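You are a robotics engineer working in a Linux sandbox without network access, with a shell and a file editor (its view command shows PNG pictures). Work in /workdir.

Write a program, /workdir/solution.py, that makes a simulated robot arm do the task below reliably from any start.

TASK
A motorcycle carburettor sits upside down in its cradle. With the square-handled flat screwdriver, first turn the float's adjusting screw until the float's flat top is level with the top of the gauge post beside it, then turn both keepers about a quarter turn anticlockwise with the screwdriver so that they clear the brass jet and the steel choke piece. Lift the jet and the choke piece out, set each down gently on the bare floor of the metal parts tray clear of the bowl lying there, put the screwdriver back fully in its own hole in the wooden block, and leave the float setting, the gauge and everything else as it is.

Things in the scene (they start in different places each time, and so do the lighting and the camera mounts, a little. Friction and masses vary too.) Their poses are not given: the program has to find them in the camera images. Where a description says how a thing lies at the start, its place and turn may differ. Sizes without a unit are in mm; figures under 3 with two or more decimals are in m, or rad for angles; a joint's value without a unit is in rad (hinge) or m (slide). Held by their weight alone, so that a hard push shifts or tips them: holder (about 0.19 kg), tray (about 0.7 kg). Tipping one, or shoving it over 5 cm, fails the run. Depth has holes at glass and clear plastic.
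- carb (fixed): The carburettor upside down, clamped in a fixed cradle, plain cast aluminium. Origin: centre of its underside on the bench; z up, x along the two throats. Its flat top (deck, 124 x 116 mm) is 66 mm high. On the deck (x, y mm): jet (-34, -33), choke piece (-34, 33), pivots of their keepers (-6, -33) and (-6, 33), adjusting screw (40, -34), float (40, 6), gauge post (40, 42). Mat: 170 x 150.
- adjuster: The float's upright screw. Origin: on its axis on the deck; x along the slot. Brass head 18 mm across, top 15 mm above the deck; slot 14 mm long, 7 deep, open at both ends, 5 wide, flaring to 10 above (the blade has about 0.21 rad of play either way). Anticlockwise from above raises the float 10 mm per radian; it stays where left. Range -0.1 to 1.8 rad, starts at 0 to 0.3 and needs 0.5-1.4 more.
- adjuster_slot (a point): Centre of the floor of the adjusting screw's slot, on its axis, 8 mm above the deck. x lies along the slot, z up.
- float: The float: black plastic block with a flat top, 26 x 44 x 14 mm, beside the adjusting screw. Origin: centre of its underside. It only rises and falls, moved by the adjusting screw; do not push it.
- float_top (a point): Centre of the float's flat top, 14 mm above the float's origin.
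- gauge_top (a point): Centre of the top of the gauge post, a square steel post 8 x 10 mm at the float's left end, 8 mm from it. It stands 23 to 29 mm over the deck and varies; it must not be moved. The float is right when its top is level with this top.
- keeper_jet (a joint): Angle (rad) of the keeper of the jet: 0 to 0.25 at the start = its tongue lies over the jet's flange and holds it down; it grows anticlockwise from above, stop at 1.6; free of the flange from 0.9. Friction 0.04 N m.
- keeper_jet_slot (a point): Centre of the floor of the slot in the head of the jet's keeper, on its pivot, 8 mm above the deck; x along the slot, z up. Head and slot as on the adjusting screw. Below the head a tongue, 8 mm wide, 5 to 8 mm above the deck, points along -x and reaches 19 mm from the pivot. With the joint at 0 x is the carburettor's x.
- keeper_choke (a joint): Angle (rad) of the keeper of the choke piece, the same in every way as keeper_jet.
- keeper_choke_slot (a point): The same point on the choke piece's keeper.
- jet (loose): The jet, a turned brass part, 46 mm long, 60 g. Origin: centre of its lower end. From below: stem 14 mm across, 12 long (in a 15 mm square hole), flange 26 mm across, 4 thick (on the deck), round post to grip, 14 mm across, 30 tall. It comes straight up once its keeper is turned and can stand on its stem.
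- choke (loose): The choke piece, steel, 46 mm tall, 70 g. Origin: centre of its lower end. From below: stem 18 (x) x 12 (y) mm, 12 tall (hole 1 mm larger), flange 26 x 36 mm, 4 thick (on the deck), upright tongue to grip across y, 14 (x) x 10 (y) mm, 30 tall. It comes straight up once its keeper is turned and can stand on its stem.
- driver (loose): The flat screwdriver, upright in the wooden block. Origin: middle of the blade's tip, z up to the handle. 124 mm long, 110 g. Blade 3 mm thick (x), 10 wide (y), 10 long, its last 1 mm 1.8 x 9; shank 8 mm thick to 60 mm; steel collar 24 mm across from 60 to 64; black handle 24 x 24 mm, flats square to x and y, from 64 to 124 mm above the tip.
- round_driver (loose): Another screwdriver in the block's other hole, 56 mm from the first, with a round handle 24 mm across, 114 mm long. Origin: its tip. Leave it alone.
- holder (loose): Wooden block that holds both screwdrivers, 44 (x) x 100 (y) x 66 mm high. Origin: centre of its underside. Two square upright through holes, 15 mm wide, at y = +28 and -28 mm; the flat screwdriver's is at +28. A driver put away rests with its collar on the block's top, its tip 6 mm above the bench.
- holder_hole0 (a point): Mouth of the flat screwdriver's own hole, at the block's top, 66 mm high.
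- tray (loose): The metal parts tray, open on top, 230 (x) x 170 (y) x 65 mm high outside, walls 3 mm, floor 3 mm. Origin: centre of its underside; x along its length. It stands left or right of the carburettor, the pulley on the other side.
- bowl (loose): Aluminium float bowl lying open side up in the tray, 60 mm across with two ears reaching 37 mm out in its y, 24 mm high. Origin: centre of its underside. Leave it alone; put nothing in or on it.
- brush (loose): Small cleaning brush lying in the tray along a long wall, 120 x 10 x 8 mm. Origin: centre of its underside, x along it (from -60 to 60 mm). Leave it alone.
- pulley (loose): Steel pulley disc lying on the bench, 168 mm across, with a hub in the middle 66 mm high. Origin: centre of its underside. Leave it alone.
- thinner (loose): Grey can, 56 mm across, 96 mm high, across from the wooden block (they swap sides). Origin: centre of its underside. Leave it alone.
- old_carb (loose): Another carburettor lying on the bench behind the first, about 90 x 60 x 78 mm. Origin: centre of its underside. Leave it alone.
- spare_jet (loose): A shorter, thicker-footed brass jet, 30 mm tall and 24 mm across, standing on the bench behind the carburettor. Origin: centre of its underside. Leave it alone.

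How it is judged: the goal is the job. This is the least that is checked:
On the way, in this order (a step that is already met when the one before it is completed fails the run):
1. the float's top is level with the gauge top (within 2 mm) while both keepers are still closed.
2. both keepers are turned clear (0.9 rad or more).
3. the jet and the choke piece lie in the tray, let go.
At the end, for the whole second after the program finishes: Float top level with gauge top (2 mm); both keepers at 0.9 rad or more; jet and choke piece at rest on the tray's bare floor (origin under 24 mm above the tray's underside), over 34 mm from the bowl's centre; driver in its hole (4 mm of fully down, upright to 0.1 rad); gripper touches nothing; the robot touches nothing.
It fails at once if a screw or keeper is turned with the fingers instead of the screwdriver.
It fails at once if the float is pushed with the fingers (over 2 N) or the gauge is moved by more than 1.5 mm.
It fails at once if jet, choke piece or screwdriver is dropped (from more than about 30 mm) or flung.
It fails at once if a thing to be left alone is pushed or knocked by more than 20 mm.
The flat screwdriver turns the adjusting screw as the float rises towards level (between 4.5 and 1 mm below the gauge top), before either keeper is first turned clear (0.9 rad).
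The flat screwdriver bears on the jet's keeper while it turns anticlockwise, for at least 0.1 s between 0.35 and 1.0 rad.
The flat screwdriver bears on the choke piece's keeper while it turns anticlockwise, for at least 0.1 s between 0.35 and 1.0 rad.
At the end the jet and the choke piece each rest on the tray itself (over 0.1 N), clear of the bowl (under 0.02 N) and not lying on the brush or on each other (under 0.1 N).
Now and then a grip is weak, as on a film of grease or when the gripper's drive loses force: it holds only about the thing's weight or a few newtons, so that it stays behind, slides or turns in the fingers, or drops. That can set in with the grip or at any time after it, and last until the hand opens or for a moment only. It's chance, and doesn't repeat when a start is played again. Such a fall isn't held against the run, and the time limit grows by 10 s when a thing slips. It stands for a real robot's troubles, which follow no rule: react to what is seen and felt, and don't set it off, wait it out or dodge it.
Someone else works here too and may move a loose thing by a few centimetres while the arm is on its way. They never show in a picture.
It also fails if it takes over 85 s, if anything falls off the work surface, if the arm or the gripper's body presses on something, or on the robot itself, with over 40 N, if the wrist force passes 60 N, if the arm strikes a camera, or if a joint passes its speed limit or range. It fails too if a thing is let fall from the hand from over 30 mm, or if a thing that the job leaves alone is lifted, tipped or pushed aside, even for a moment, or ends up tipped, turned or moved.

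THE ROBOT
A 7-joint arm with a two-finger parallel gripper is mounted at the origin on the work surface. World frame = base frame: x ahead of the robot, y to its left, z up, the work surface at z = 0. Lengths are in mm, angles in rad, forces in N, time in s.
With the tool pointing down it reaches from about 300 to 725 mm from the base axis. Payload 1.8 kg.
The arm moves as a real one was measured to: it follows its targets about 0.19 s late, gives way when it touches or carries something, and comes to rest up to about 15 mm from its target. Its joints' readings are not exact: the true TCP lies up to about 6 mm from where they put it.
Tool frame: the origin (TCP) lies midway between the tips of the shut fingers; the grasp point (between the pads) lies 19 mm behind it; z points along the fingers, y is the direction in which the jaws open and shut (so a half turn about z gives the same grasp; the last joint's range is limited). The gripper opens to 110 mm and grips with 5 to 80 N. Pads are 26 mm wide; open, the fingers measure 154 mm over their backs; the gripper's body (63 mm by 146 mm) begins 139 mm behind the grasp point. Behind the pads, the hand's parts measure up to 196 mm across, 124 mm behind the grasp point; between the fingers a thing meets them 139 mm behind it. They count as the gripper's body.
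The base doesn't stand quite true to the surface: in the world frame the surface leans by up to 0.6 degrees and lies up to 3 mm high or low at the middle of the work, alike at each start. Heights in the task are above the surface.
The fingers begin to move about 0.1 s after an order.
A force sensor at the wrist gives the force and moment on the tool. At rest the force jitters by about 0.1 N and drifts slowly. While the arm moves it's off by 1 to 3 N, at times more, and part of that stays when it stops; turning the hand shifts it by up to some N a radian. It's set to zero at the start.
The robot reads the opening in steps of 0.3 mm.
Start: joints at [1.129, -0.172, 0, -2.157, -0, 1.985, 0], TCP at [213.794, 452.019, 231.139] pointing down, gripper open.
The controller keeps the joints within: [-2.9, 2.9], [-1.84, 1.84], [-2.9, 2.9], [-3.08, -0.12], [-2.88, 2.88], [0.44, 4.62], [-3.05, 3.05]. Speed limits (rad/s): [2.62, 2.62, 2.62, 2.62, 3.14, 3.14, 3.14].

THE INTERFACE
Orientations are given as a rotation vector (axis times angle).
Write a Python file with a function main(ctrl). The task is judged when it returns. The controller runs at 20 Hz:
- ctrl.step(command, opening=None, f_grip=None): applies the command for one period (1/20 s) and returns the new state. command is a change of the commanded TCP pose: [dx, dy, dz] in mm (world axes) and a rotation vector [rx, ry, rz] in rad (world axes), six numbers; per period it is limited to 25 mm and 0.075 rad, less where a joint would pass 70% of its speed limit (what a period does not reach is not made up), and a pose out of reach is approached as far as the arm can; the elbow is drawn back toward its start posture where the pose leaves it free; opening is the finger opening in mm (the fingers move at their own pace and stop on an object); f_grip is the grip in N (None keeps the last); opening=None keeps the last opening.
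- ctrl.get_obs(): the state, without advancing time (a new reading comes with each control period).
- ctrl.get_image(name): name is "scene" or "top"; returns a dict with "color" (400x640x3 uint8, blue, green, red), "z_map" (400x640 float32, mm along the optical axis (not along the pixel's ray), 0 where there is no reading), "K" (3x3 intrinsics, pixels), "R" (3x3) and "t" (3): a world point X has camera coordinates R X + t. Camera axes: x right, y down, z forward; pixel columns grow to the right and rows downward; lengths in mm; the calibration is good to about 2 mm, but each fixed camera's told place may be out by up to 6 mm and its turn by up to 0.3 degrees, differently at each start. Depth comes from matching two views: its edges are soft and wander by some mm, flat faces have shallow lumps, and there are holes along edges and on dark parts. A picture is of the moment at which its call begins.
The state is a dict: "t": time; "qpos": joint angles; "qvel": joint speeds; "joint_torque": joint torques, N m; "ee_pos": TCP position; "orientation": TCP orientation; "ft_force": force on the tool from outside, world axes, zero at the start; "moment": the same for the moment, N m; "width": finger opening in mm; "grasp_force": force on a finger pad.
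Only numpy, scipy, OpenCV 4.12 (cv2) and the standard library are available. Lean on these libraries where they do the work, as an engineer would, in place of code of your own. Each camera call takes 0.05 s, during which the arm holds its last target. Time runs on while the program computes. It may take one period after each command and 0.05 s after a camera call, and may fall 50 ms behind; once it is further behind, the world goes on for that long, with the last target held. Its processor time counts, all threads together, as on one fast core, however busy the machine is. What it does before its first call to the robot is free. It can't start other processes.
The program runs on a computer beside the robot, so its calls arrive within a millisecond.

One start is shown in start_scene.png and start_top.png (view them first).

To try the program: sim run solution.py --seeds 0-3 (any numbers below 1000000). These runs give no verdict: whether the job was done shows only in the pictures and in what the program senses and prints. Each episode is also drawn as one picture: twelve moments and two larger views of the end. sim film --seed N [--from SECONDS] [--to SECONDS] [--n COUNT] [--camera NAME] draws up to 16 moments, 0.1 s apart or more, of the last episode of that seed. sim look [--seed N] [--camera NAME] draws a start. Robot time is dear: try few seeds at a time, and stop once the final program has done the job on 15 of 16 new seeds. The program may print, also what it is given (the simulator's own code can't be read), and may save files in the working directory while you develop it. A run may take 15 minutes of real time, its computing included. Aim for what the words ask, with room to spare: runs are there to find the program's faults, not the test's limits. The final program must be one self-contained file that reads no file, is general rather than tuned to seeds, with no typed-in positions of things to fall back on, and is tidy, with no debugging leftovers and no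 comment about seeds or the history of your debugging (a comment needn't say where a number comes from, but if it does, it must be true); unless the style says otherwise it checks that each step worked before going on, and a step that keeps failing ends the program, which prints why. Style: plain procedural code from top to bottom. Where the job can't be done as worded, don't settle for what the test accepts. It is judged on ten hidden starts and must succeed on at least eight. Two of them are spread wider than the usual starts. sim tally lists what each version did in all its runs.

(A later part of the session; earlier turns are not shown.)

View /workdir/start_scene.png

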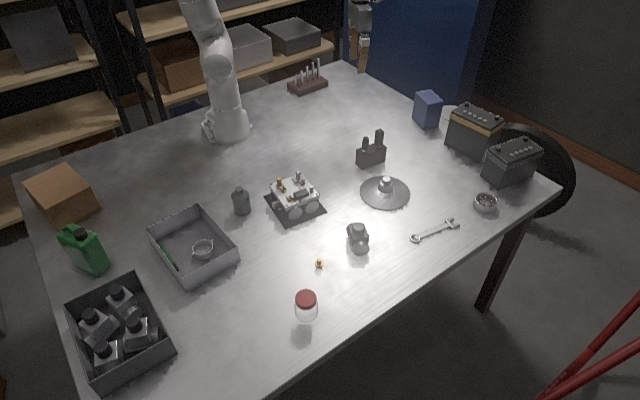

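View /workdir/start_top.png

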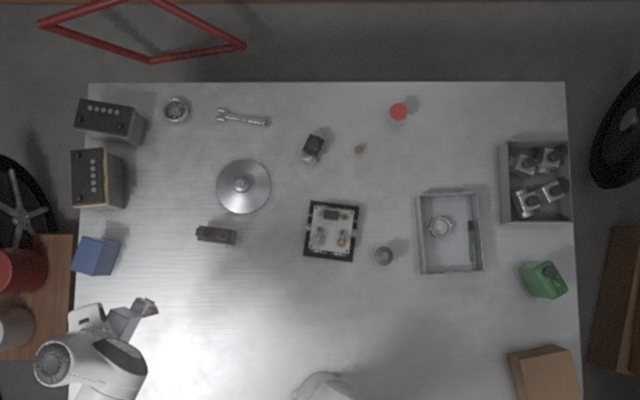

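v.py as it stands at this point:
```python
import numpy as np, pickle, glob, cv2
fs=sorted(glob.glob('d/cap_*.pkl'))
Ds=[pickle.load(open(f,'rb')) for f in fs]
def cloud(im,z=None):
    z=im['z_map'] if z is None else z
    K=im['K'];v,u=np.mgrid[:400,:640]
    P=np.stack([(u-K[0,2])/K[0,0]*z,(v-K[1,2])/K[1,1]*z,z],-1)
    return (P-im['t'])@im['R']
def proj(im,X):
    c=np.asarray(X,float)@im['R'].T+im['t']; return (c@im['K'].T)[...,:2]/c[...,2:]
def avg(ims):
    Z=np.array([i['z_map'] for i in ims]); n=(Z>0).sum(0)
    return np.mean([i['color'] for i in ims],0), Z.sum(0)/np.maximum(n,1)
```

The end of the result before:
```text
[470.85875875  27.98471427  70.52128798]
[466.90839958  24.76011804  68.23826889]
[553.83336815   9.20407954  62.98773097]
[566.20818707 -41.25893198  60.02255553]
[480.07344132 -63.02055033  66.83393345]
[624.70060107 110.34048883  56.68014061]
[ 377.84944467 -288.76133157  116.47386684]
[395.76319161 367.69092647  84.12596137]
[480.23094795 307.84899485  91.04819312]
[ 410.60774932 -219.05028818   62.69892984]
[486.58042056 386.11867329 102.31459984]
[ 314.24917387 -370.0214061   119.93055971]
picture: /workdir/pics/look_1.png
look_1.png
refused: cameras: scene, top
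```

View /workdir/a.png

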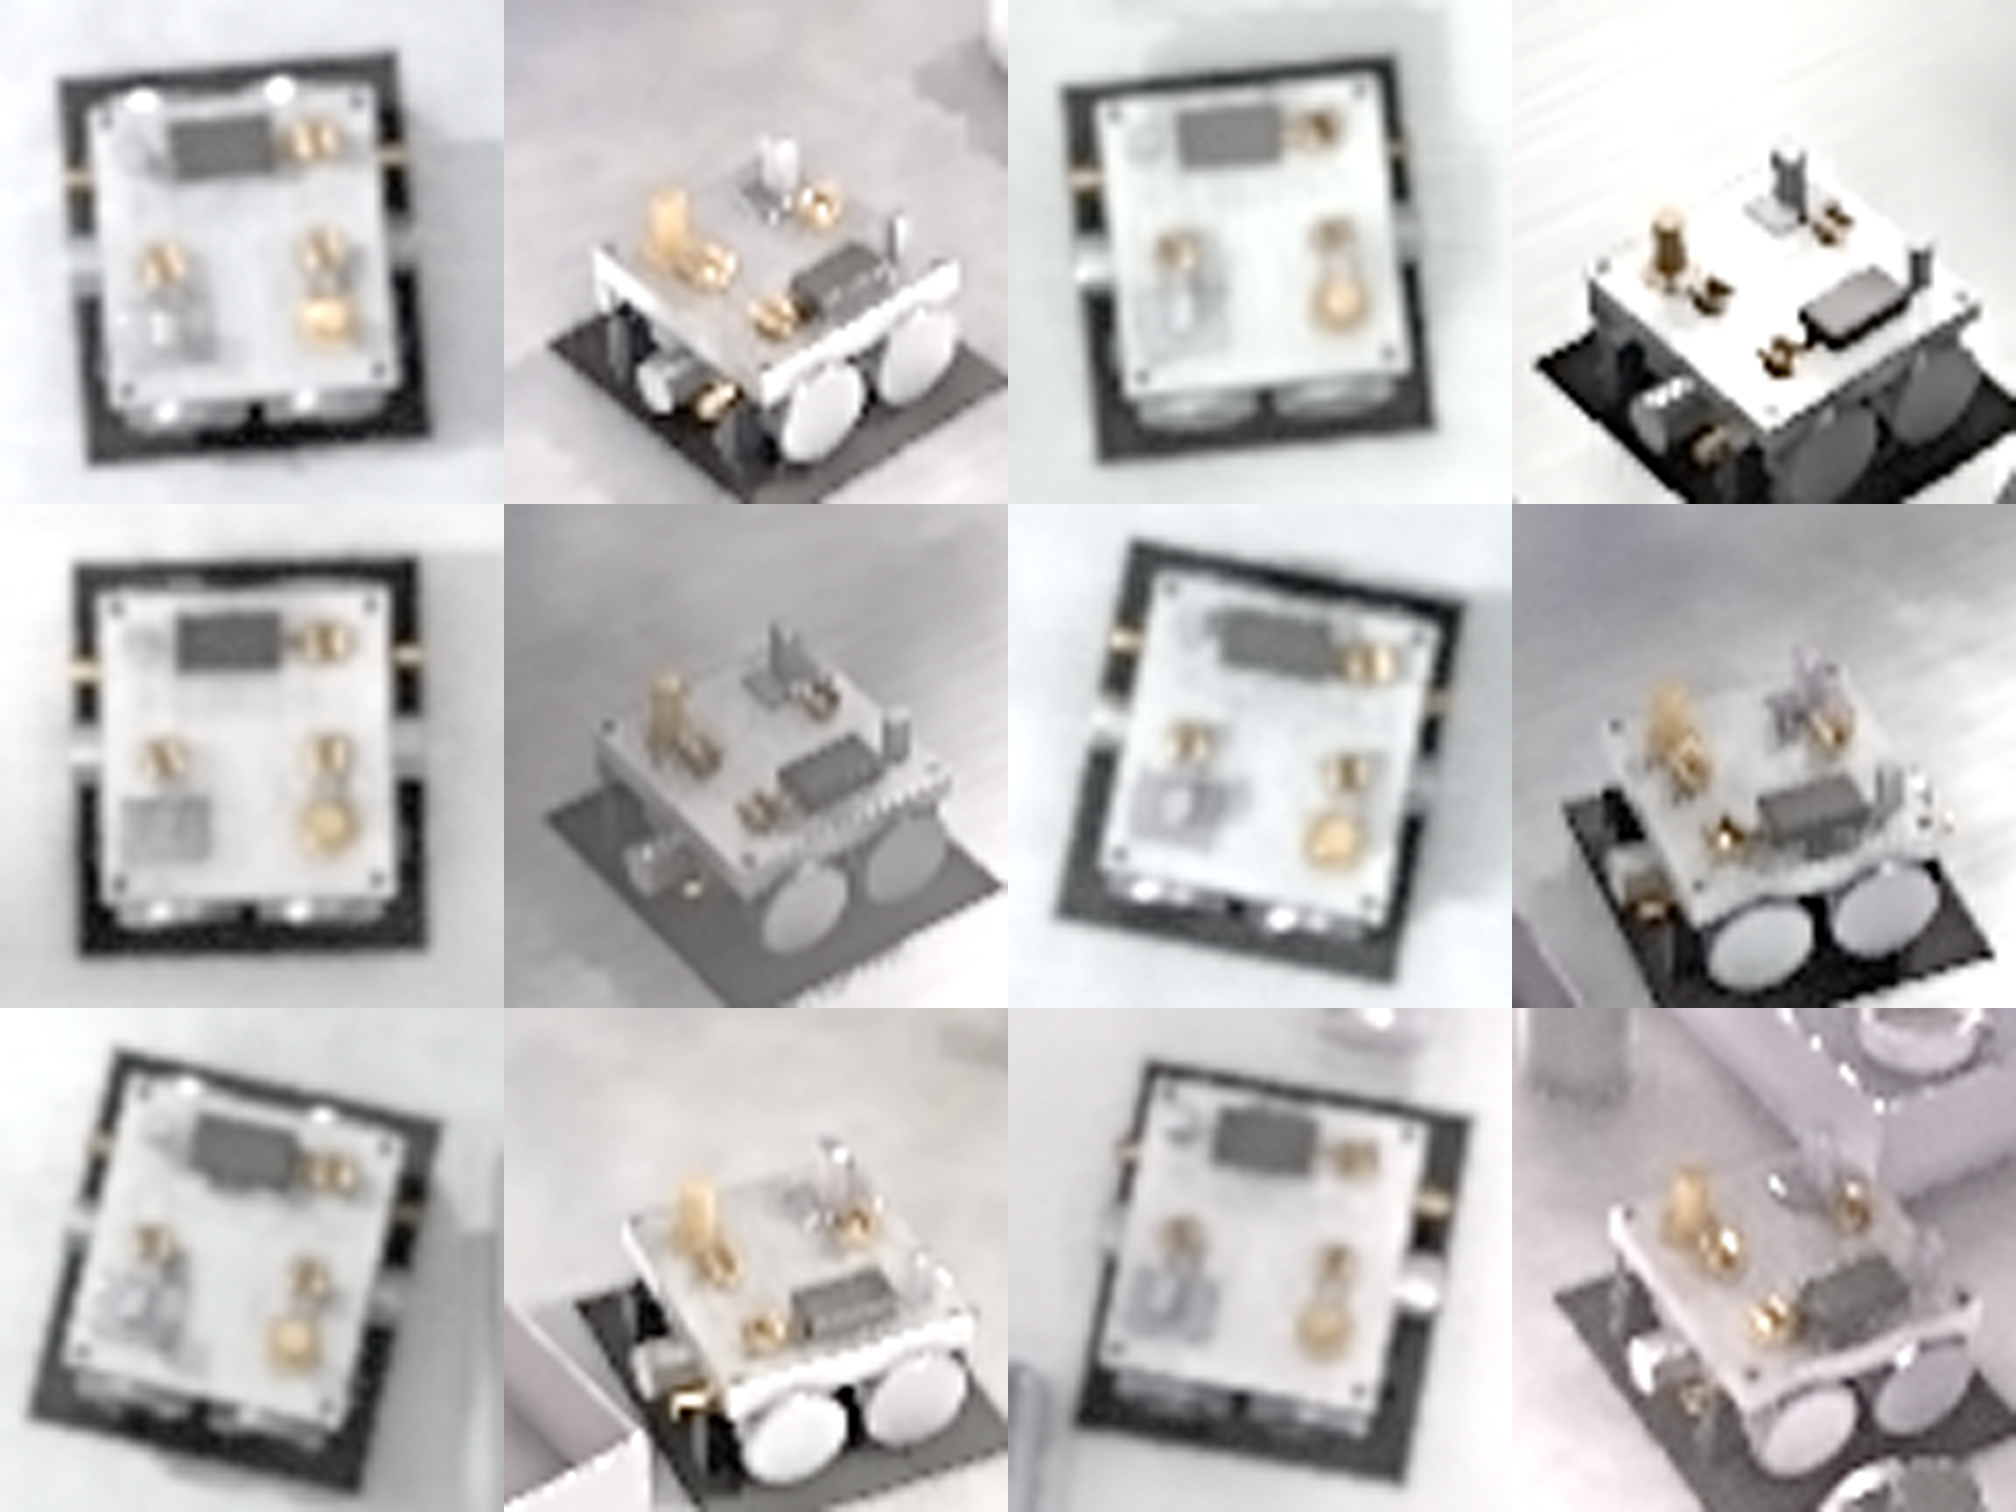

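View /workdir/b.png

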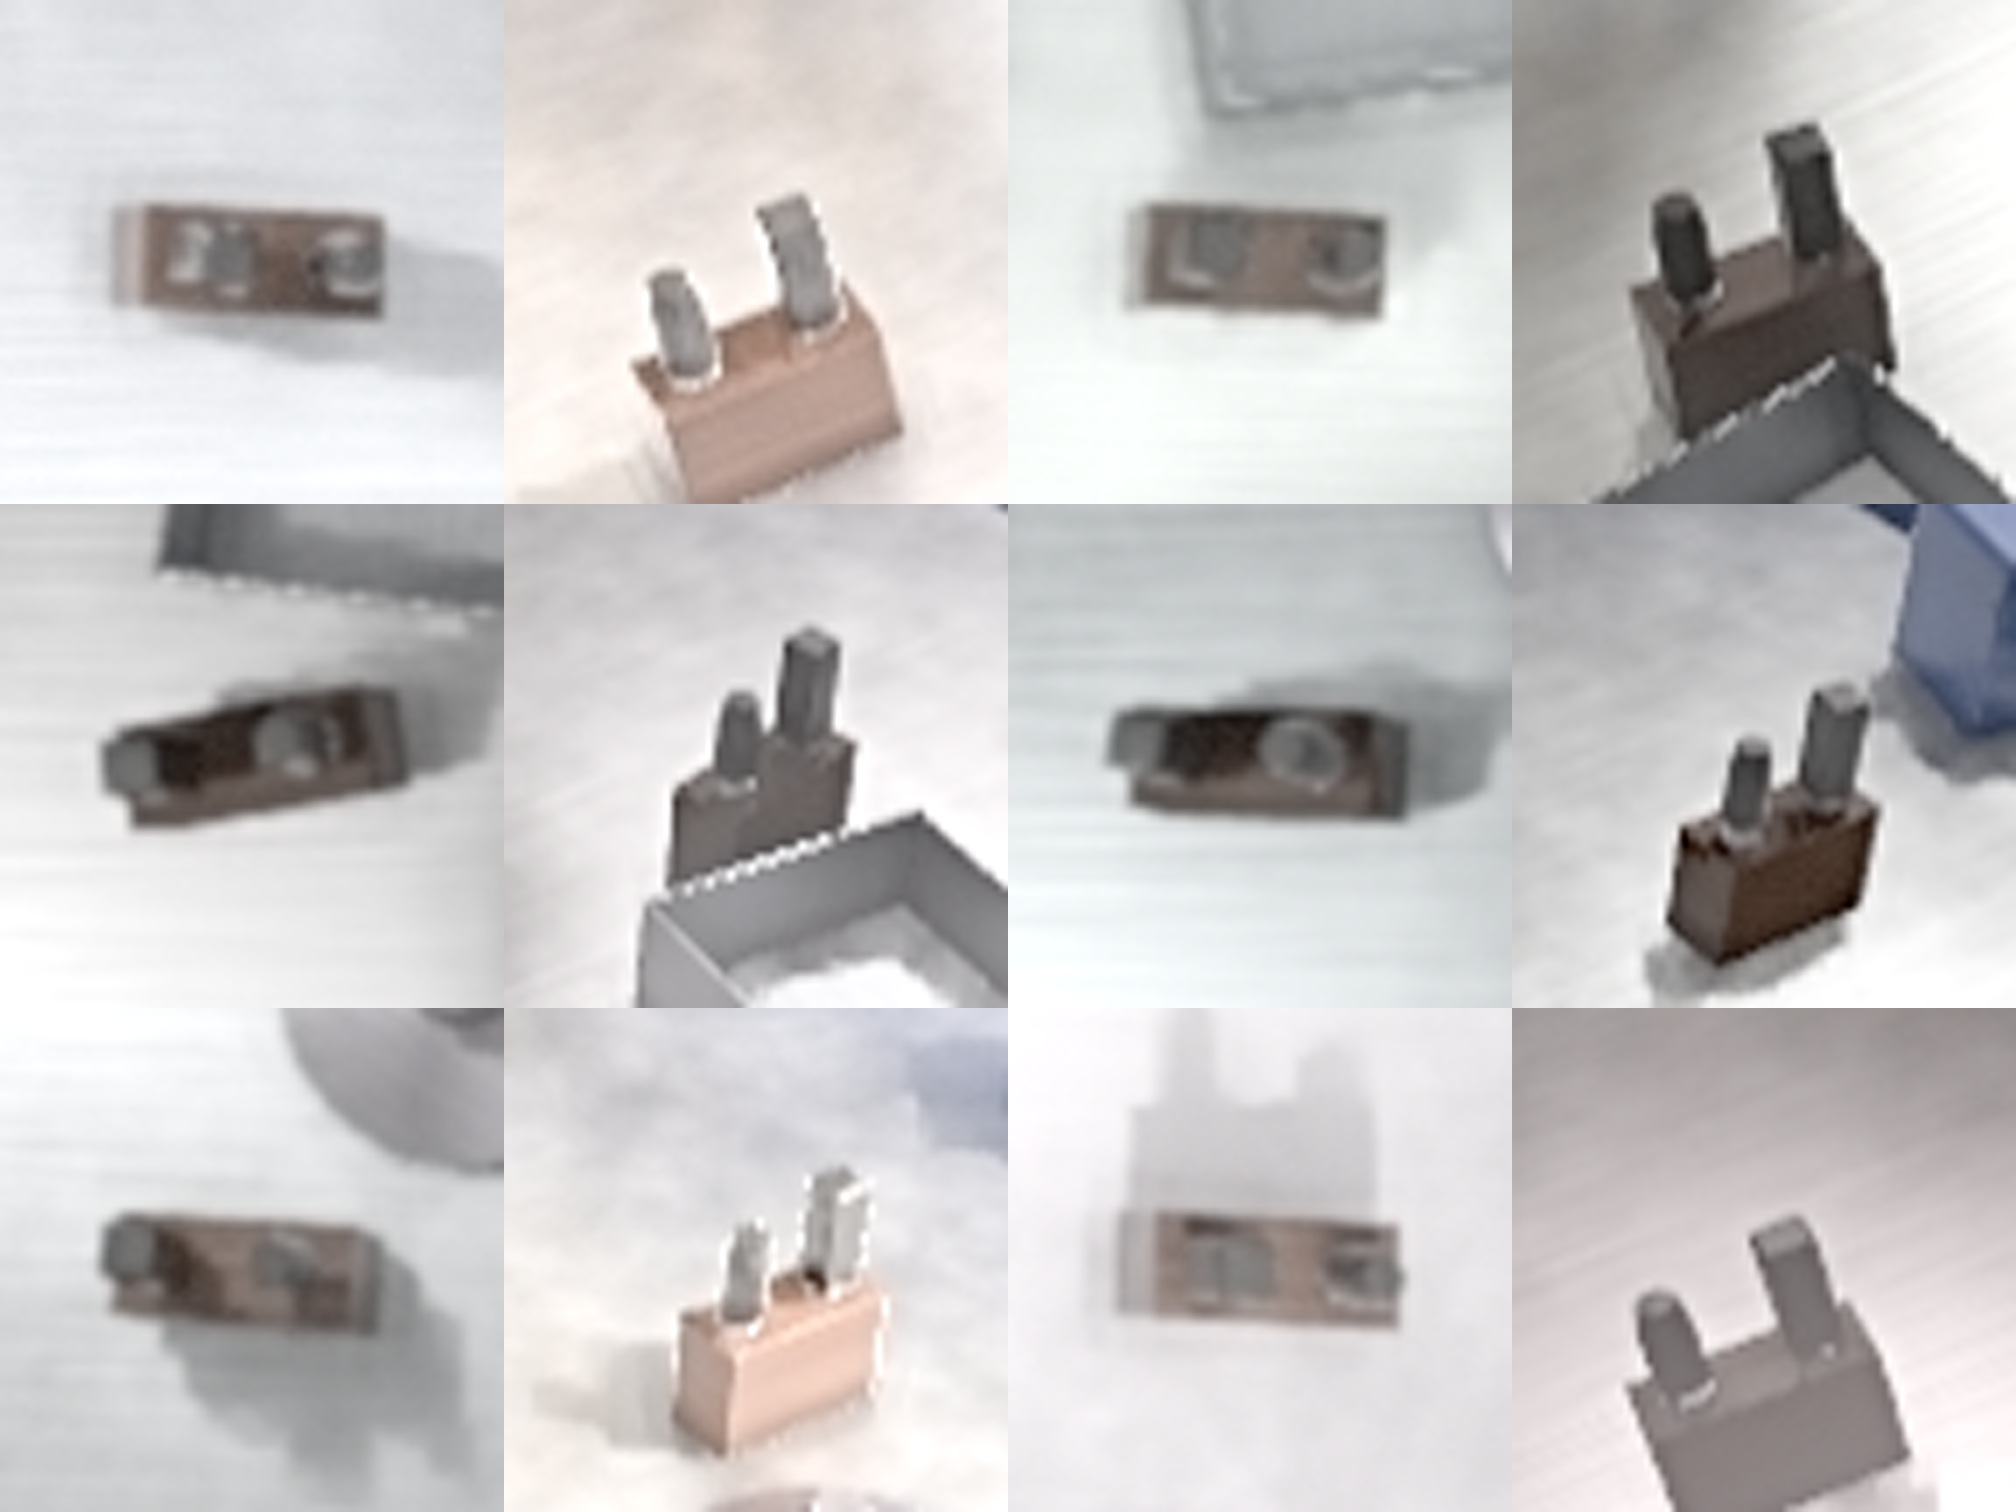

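```bash
cd /workdir; cat > e1.py <<'E'
import numpy as np, pickle
from scipy.spatial.transform import Rotation as Ro
def main(ctrl):
    o=ctrl.get_obs(); L=[]; I=[]
    c=np.r_[o['ee_pos'],1.129]
    def st(n,**k):
        nonlocal c
        d=n-c; o=ctrl.step([*d[:3],0,0,d[3]],**k); c=n.copy(); L.append((c,o))
    def mv(g,T,hold=1.0,lin=False):
        a=c.copy(); g=np.array(g,float); N=max(1,int(T*20))
        for i in range(1,N+1):
            s=i/N; s=s if lin else s**3*(10-15*s+6*s*s); st(a+(g-a)*s)
        for i in range(int(hold*20)): st(c)
    def im(): I.append((ctrl.get_obs(),ctrl.get_image('top'),ctrl.get_image('scene')))
    im()
    st(c,opening=60)
    mv([450,300,200,1.57],1.5);im()
    st(c,opening=0,f_grip=40)
    mv([520,0,200,0],2);im()
    for ax in range(3):
        for d,T in((1,0),(1,0),(-2,0),(15,1.5),(-15,1.5)):
            g=c.copy();g[ax]+=d;mv(g,T,.6,True)
    mv(c+[0,0,0,1.5],1.5,lin=True);im()
    st(c,opening=60)
    mv([400,-330,200,1.57],2);im()
    pickle.dump((L,I),open('/workdir/d/e1.pkl','wb'))
E
sim run e1.py --seeds 0
cat > plot.py <<'E'
import numpy as np, cv2
COL=[(0,0,220),(0,150,0),(220,0,0),(0,0,0),(200,0,200),(0,160,200)]
def plot(t,panels,fn='a.png',W=1800,H=230,marks=()):
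    out=[]
    for name,Y in panels:
        Y=np.array(Y,float).reshape(len(t),-1); a=np.full((H,W,3),255,np.uint8)
        lo,hi=Y.min(),Y.max()+1e-9; X=lambda x:50+(x-t[0])/(t[-1]-t[0])*(W-60); f=lambda y:H-15-(y-lo)/(hi-lo)*(H-30)
        for v in np.linspace(lo,hi,7): cv2.line(a,(50,int(f(v))),(W,int(f(v))),(225,)*3);cv2.putText(a,'%.4g'%round(v,3),(0,int(f(v))+4),0,.38,(0,0,0))
        for s in np.arange(np.ceil(t[0]),t[-1]): cv2.line(a,(int(X(s)),0),(int(X(s)),H),(225,)*3);cv2.putText(a,'%d'%s,(int(X(s)),H-2),0,.35,(0,0,0))
        for k in range(Y.shape[1]): cv2.polylines(a,[(np.c_[X(t),f(Y[:,k])]*16).astype(np.int32)],False,COL[k%6],1,cv2.LINE_AA,4)
        cv2.putText(a,name,(60,14),0,.5,(0,0,0)); out.append(a)
    cv2.imwrite(fn,np.vstack(out))
E
cat > v3.py <<'E'
from v import *; from plot import *
from scipy.spatial.transform import Rotation as Ro
L,I=pickle.load(open('d/e1.pkl','rb'))
C=np.array([l[0] for l in L]); g=lambda k:np.array([l[1][k] for l in L]); t=g('t')
Rc=Ro.from_euler('z',C[:,3])*Ro.from_rotvec([np.pi,0,0])
er=(Ro.from_rotvec(g('orientation'))*Rc.inv()).as_rotvec()
plot(t,[('err',np.clip(g('ee_pos')-C[:,:3],-15,15)),('pos',np.clip(g('ee_pos')-[520,0,200],-12,22)),('rot',np.clip(er,-.05,.05)),('F',g('ft_force')),('M',g('moment')),('w',np.c_[g('width'),g('grasp_force')])])
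out=[]
for o,a,b in I:
    col=[]
    for im in (a,b):
        u,v=proj(im,o['ee_pos']+[0,0,50]); r=55
        c=cv2.getRectSubPix(im['color'],(2*r,2*r),(u,v)); c=cv2.resize(c,None,fx=3.5,fy=3.5,interpolation=cv2.INTER_CUBIC)
        p=(proj(im,o['ee_pos'])-[u,v]+r)*3.5; cv2.circle(c,tuple(p.astype(int)),2,(0,0,255),-1)
        d=(cv2.getRectSubPix(im['z_map'],(2*r,2*r),(u,v))-(im['R']@o['ee_pos']+im['t'])[2])
        d=cv2.resize(cv2.applyColorMap(np.clip(d*.6+150,0,255).astype(np.uint8),cv2.COLORMAP_TURBO),None,fx=3.5,fy=3.5,interpolation=0)
        col+=[c,d]
    out.append(np.vstack(col))
cv2.imwrite('b.png',np.hstack(out))
E
python3 v3.py
```

View /workdir/a.png

View /workdir/b.png

```text
seed 0: ran (31.4 s)
  peaks (forces smoothed over 0.04 s; joint_speed as a share of its limit): {'wrist_N': 1.5, 'joint_speed': 0.38}
seed 0 drawn, picture: /workdir/pics/film_7_0.png
1 run
```

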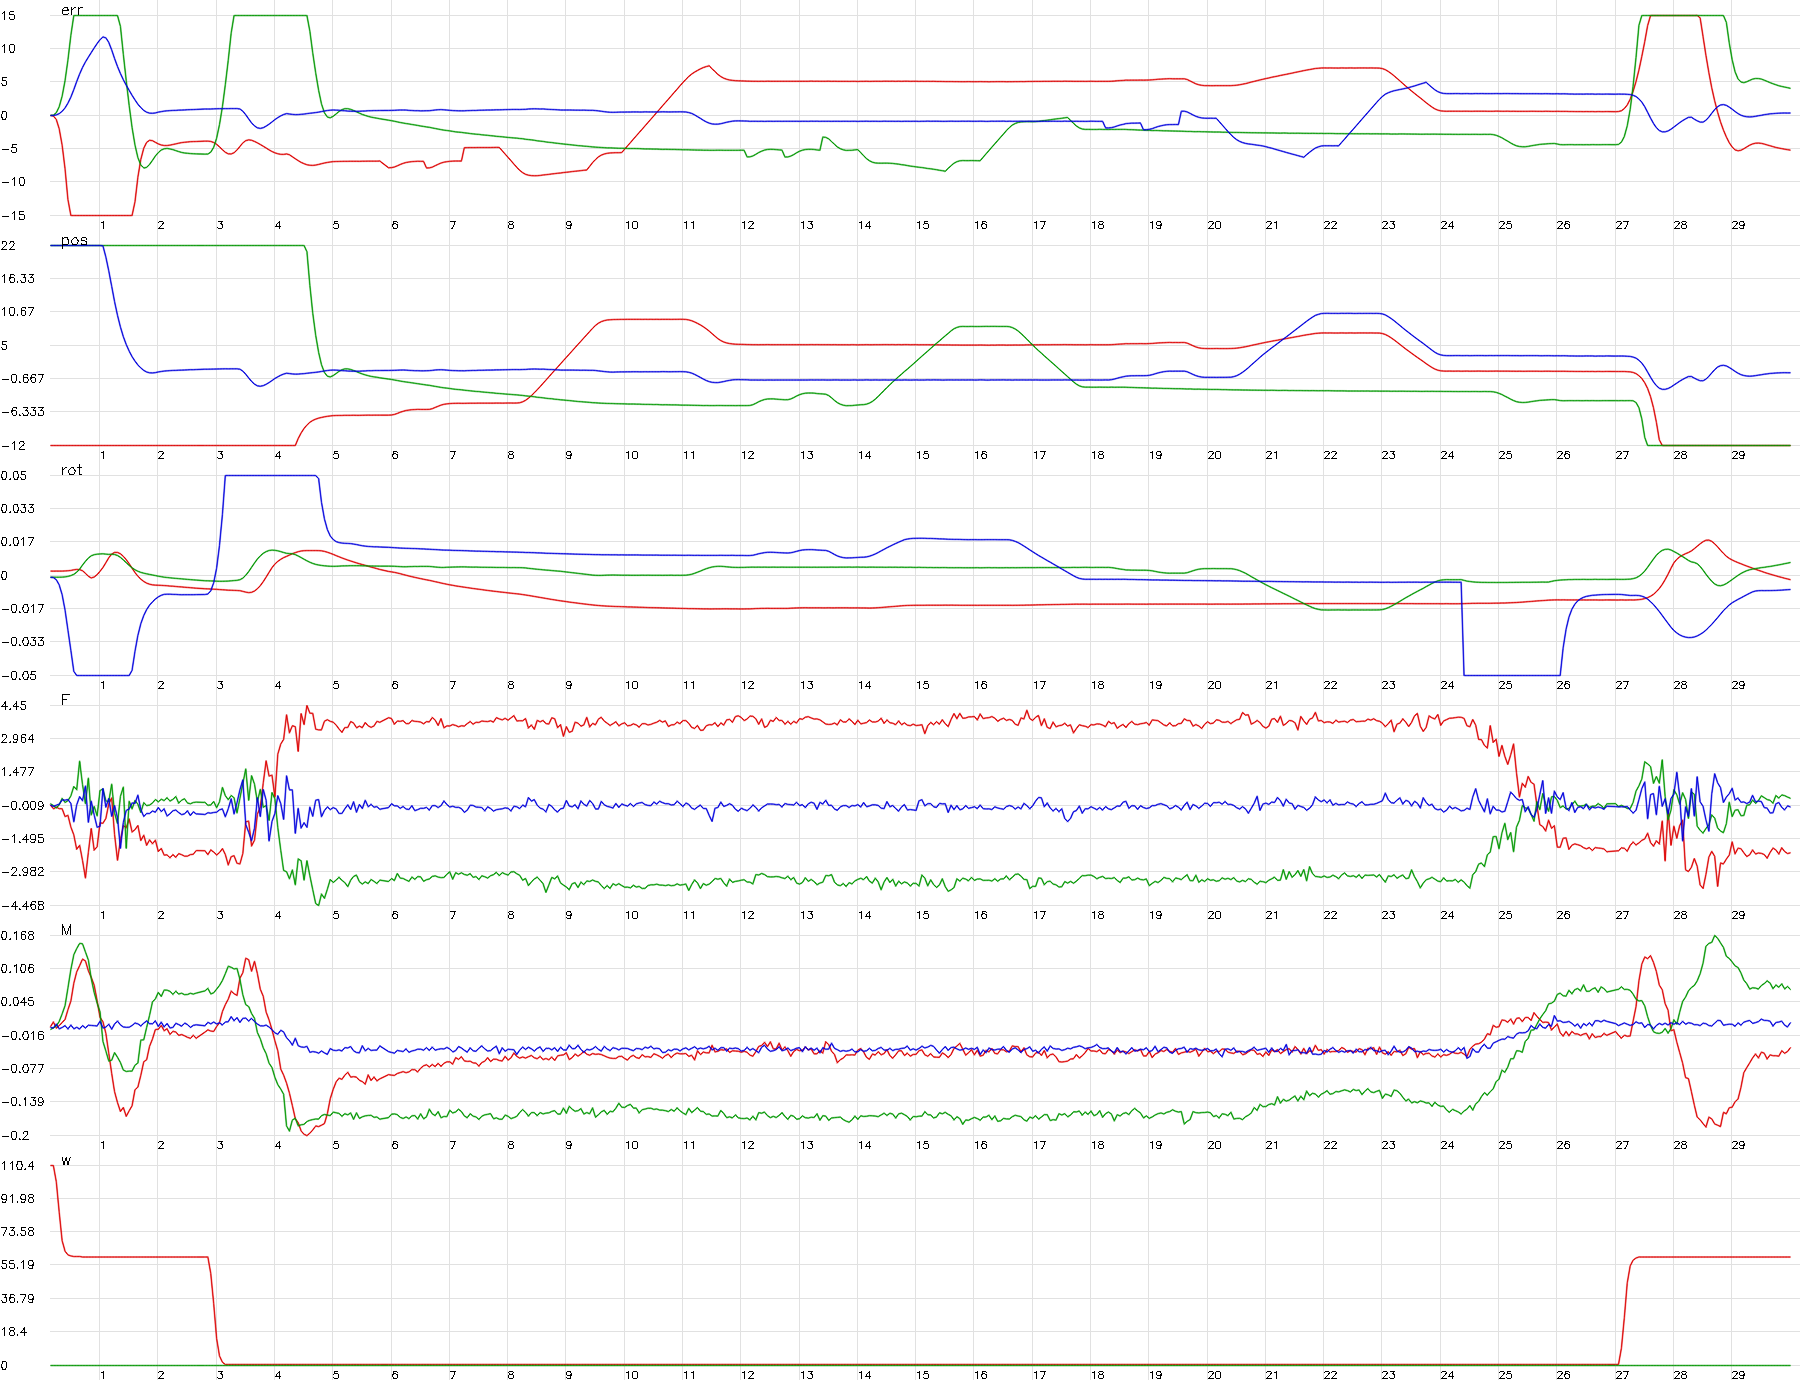

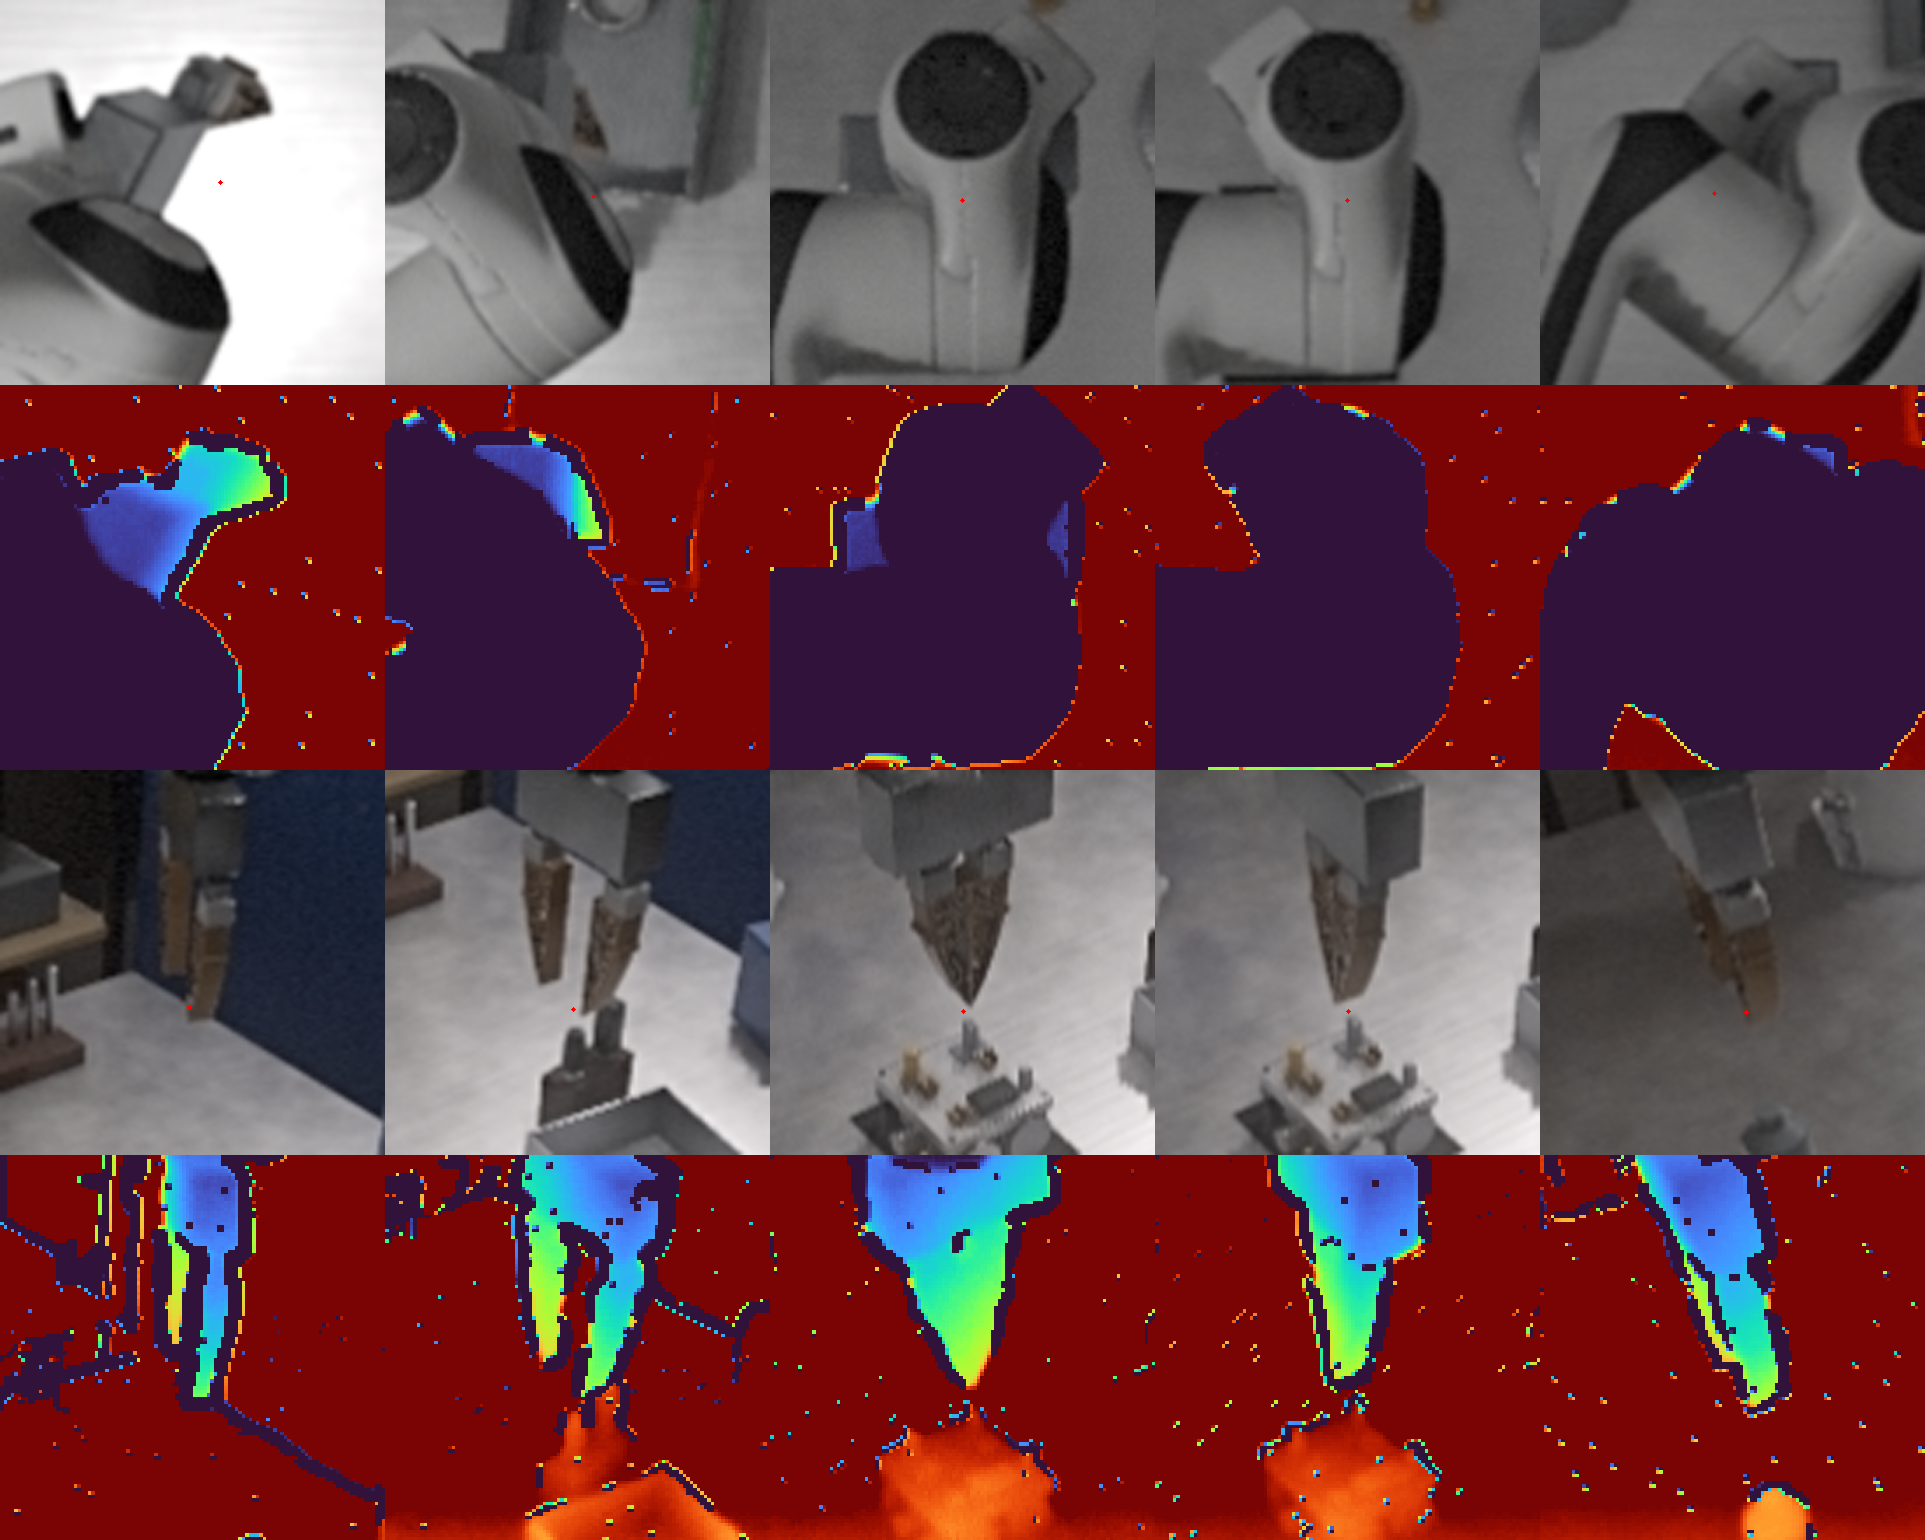

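```bash
cd /workdir; cat > kin.py <<'E'
import numpy as np
from scipy.spatial.transform import Rotation as Ro
DH=[(0,333,0),(0,0,-1),(0,316,1),(82.5,0,1),(-82.5,384,-1),(0,0,1),(88,0,1)]
def fk(q):
    T=np.eye(4);Z=[];O=[]
    for (a,d,al),x in zip(DH,q):
        al*=np.pi/2;ca,sa,c,s=np.cos(al),np.sin(al),np.cos(x),np.sin(x)
        T=T@np.array([[c,-s,0,a],[s*ca,c*ca,-sa,-d*sa],[s*sa,c*sa,ca,d*ca],[0,0,0,1]]);Z.append(T[:3,2]);O.append(T[:3,3])
    return T,np.array(Z),np.array(O)
def jac(q,p):
    T,Z,O=fk(q); return np.vstack([np.cross(Z,p-O).T,Z.T])
E
cat > v4.py <<'E'
from v import *; from plot import *; from kin import *
L,I=pickle.load(open('d/e1.pkl','rb'))
C=np.array([l[0] for l in L]); g=lambda k:np.array([l[1][k] for l in L]); t=g('t');Q=g('qpos');P=g('ee_pos')
for i in (0,100,500):
    T,_,_=fk(Q[i]); print(T[:3,:3].T@(P[i]-T[:3,3]),(Ro.from_matrix(T[:3,:3]).inv()*Ro.from_rotvec(g('orientation')[i])).as_rotvec())
Rc=Ro.from_euler('z',C[:,3])*Ro.from_rotvec([np.pi,0,0])
er=(Rc*Ro.from_rotvec(g('orientation')).inv()).as_rotvec()
E=np.c_[C[:,:3]-P,er]
dq=np.array([np.linalg.pinv(jac(q,p))@e for q,p,e in zip(Q,P,E)])*1000
V=g('qvel')*1000
plot(t,[('q%d'%(k+1),np.c_[np.clip(dq[:,k],-25,25),np.clip(V[:,k]*.19,-25,25),np.clip(dq[:,k]-V[:,k]*.19,-25,25)]) for k in range(7)]+[('q3',Q[:,[2,4]])],H=190)
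E
python3 v4.py
```

View /workdir/a.png

View /workdir/pics/film_7_0.png

```text
[ 2.32195357e-14 -7.65044415e-13  3.48300000e+02] [ 1.35178327e-15 -3.01516624e-16 -3.31452039e-16]
[-9.56901358e-14 -7.60749329e-13  3.48300000e+02] [ 1.15574596e-15  3.31359289e-17 -1.10442932e-16]
[ 5.37867825e-13 -5.37919485e-13  3.48300000e+02] [ 1.14274909e-15  1.28282801e-15 -1.08735314e-16]
```

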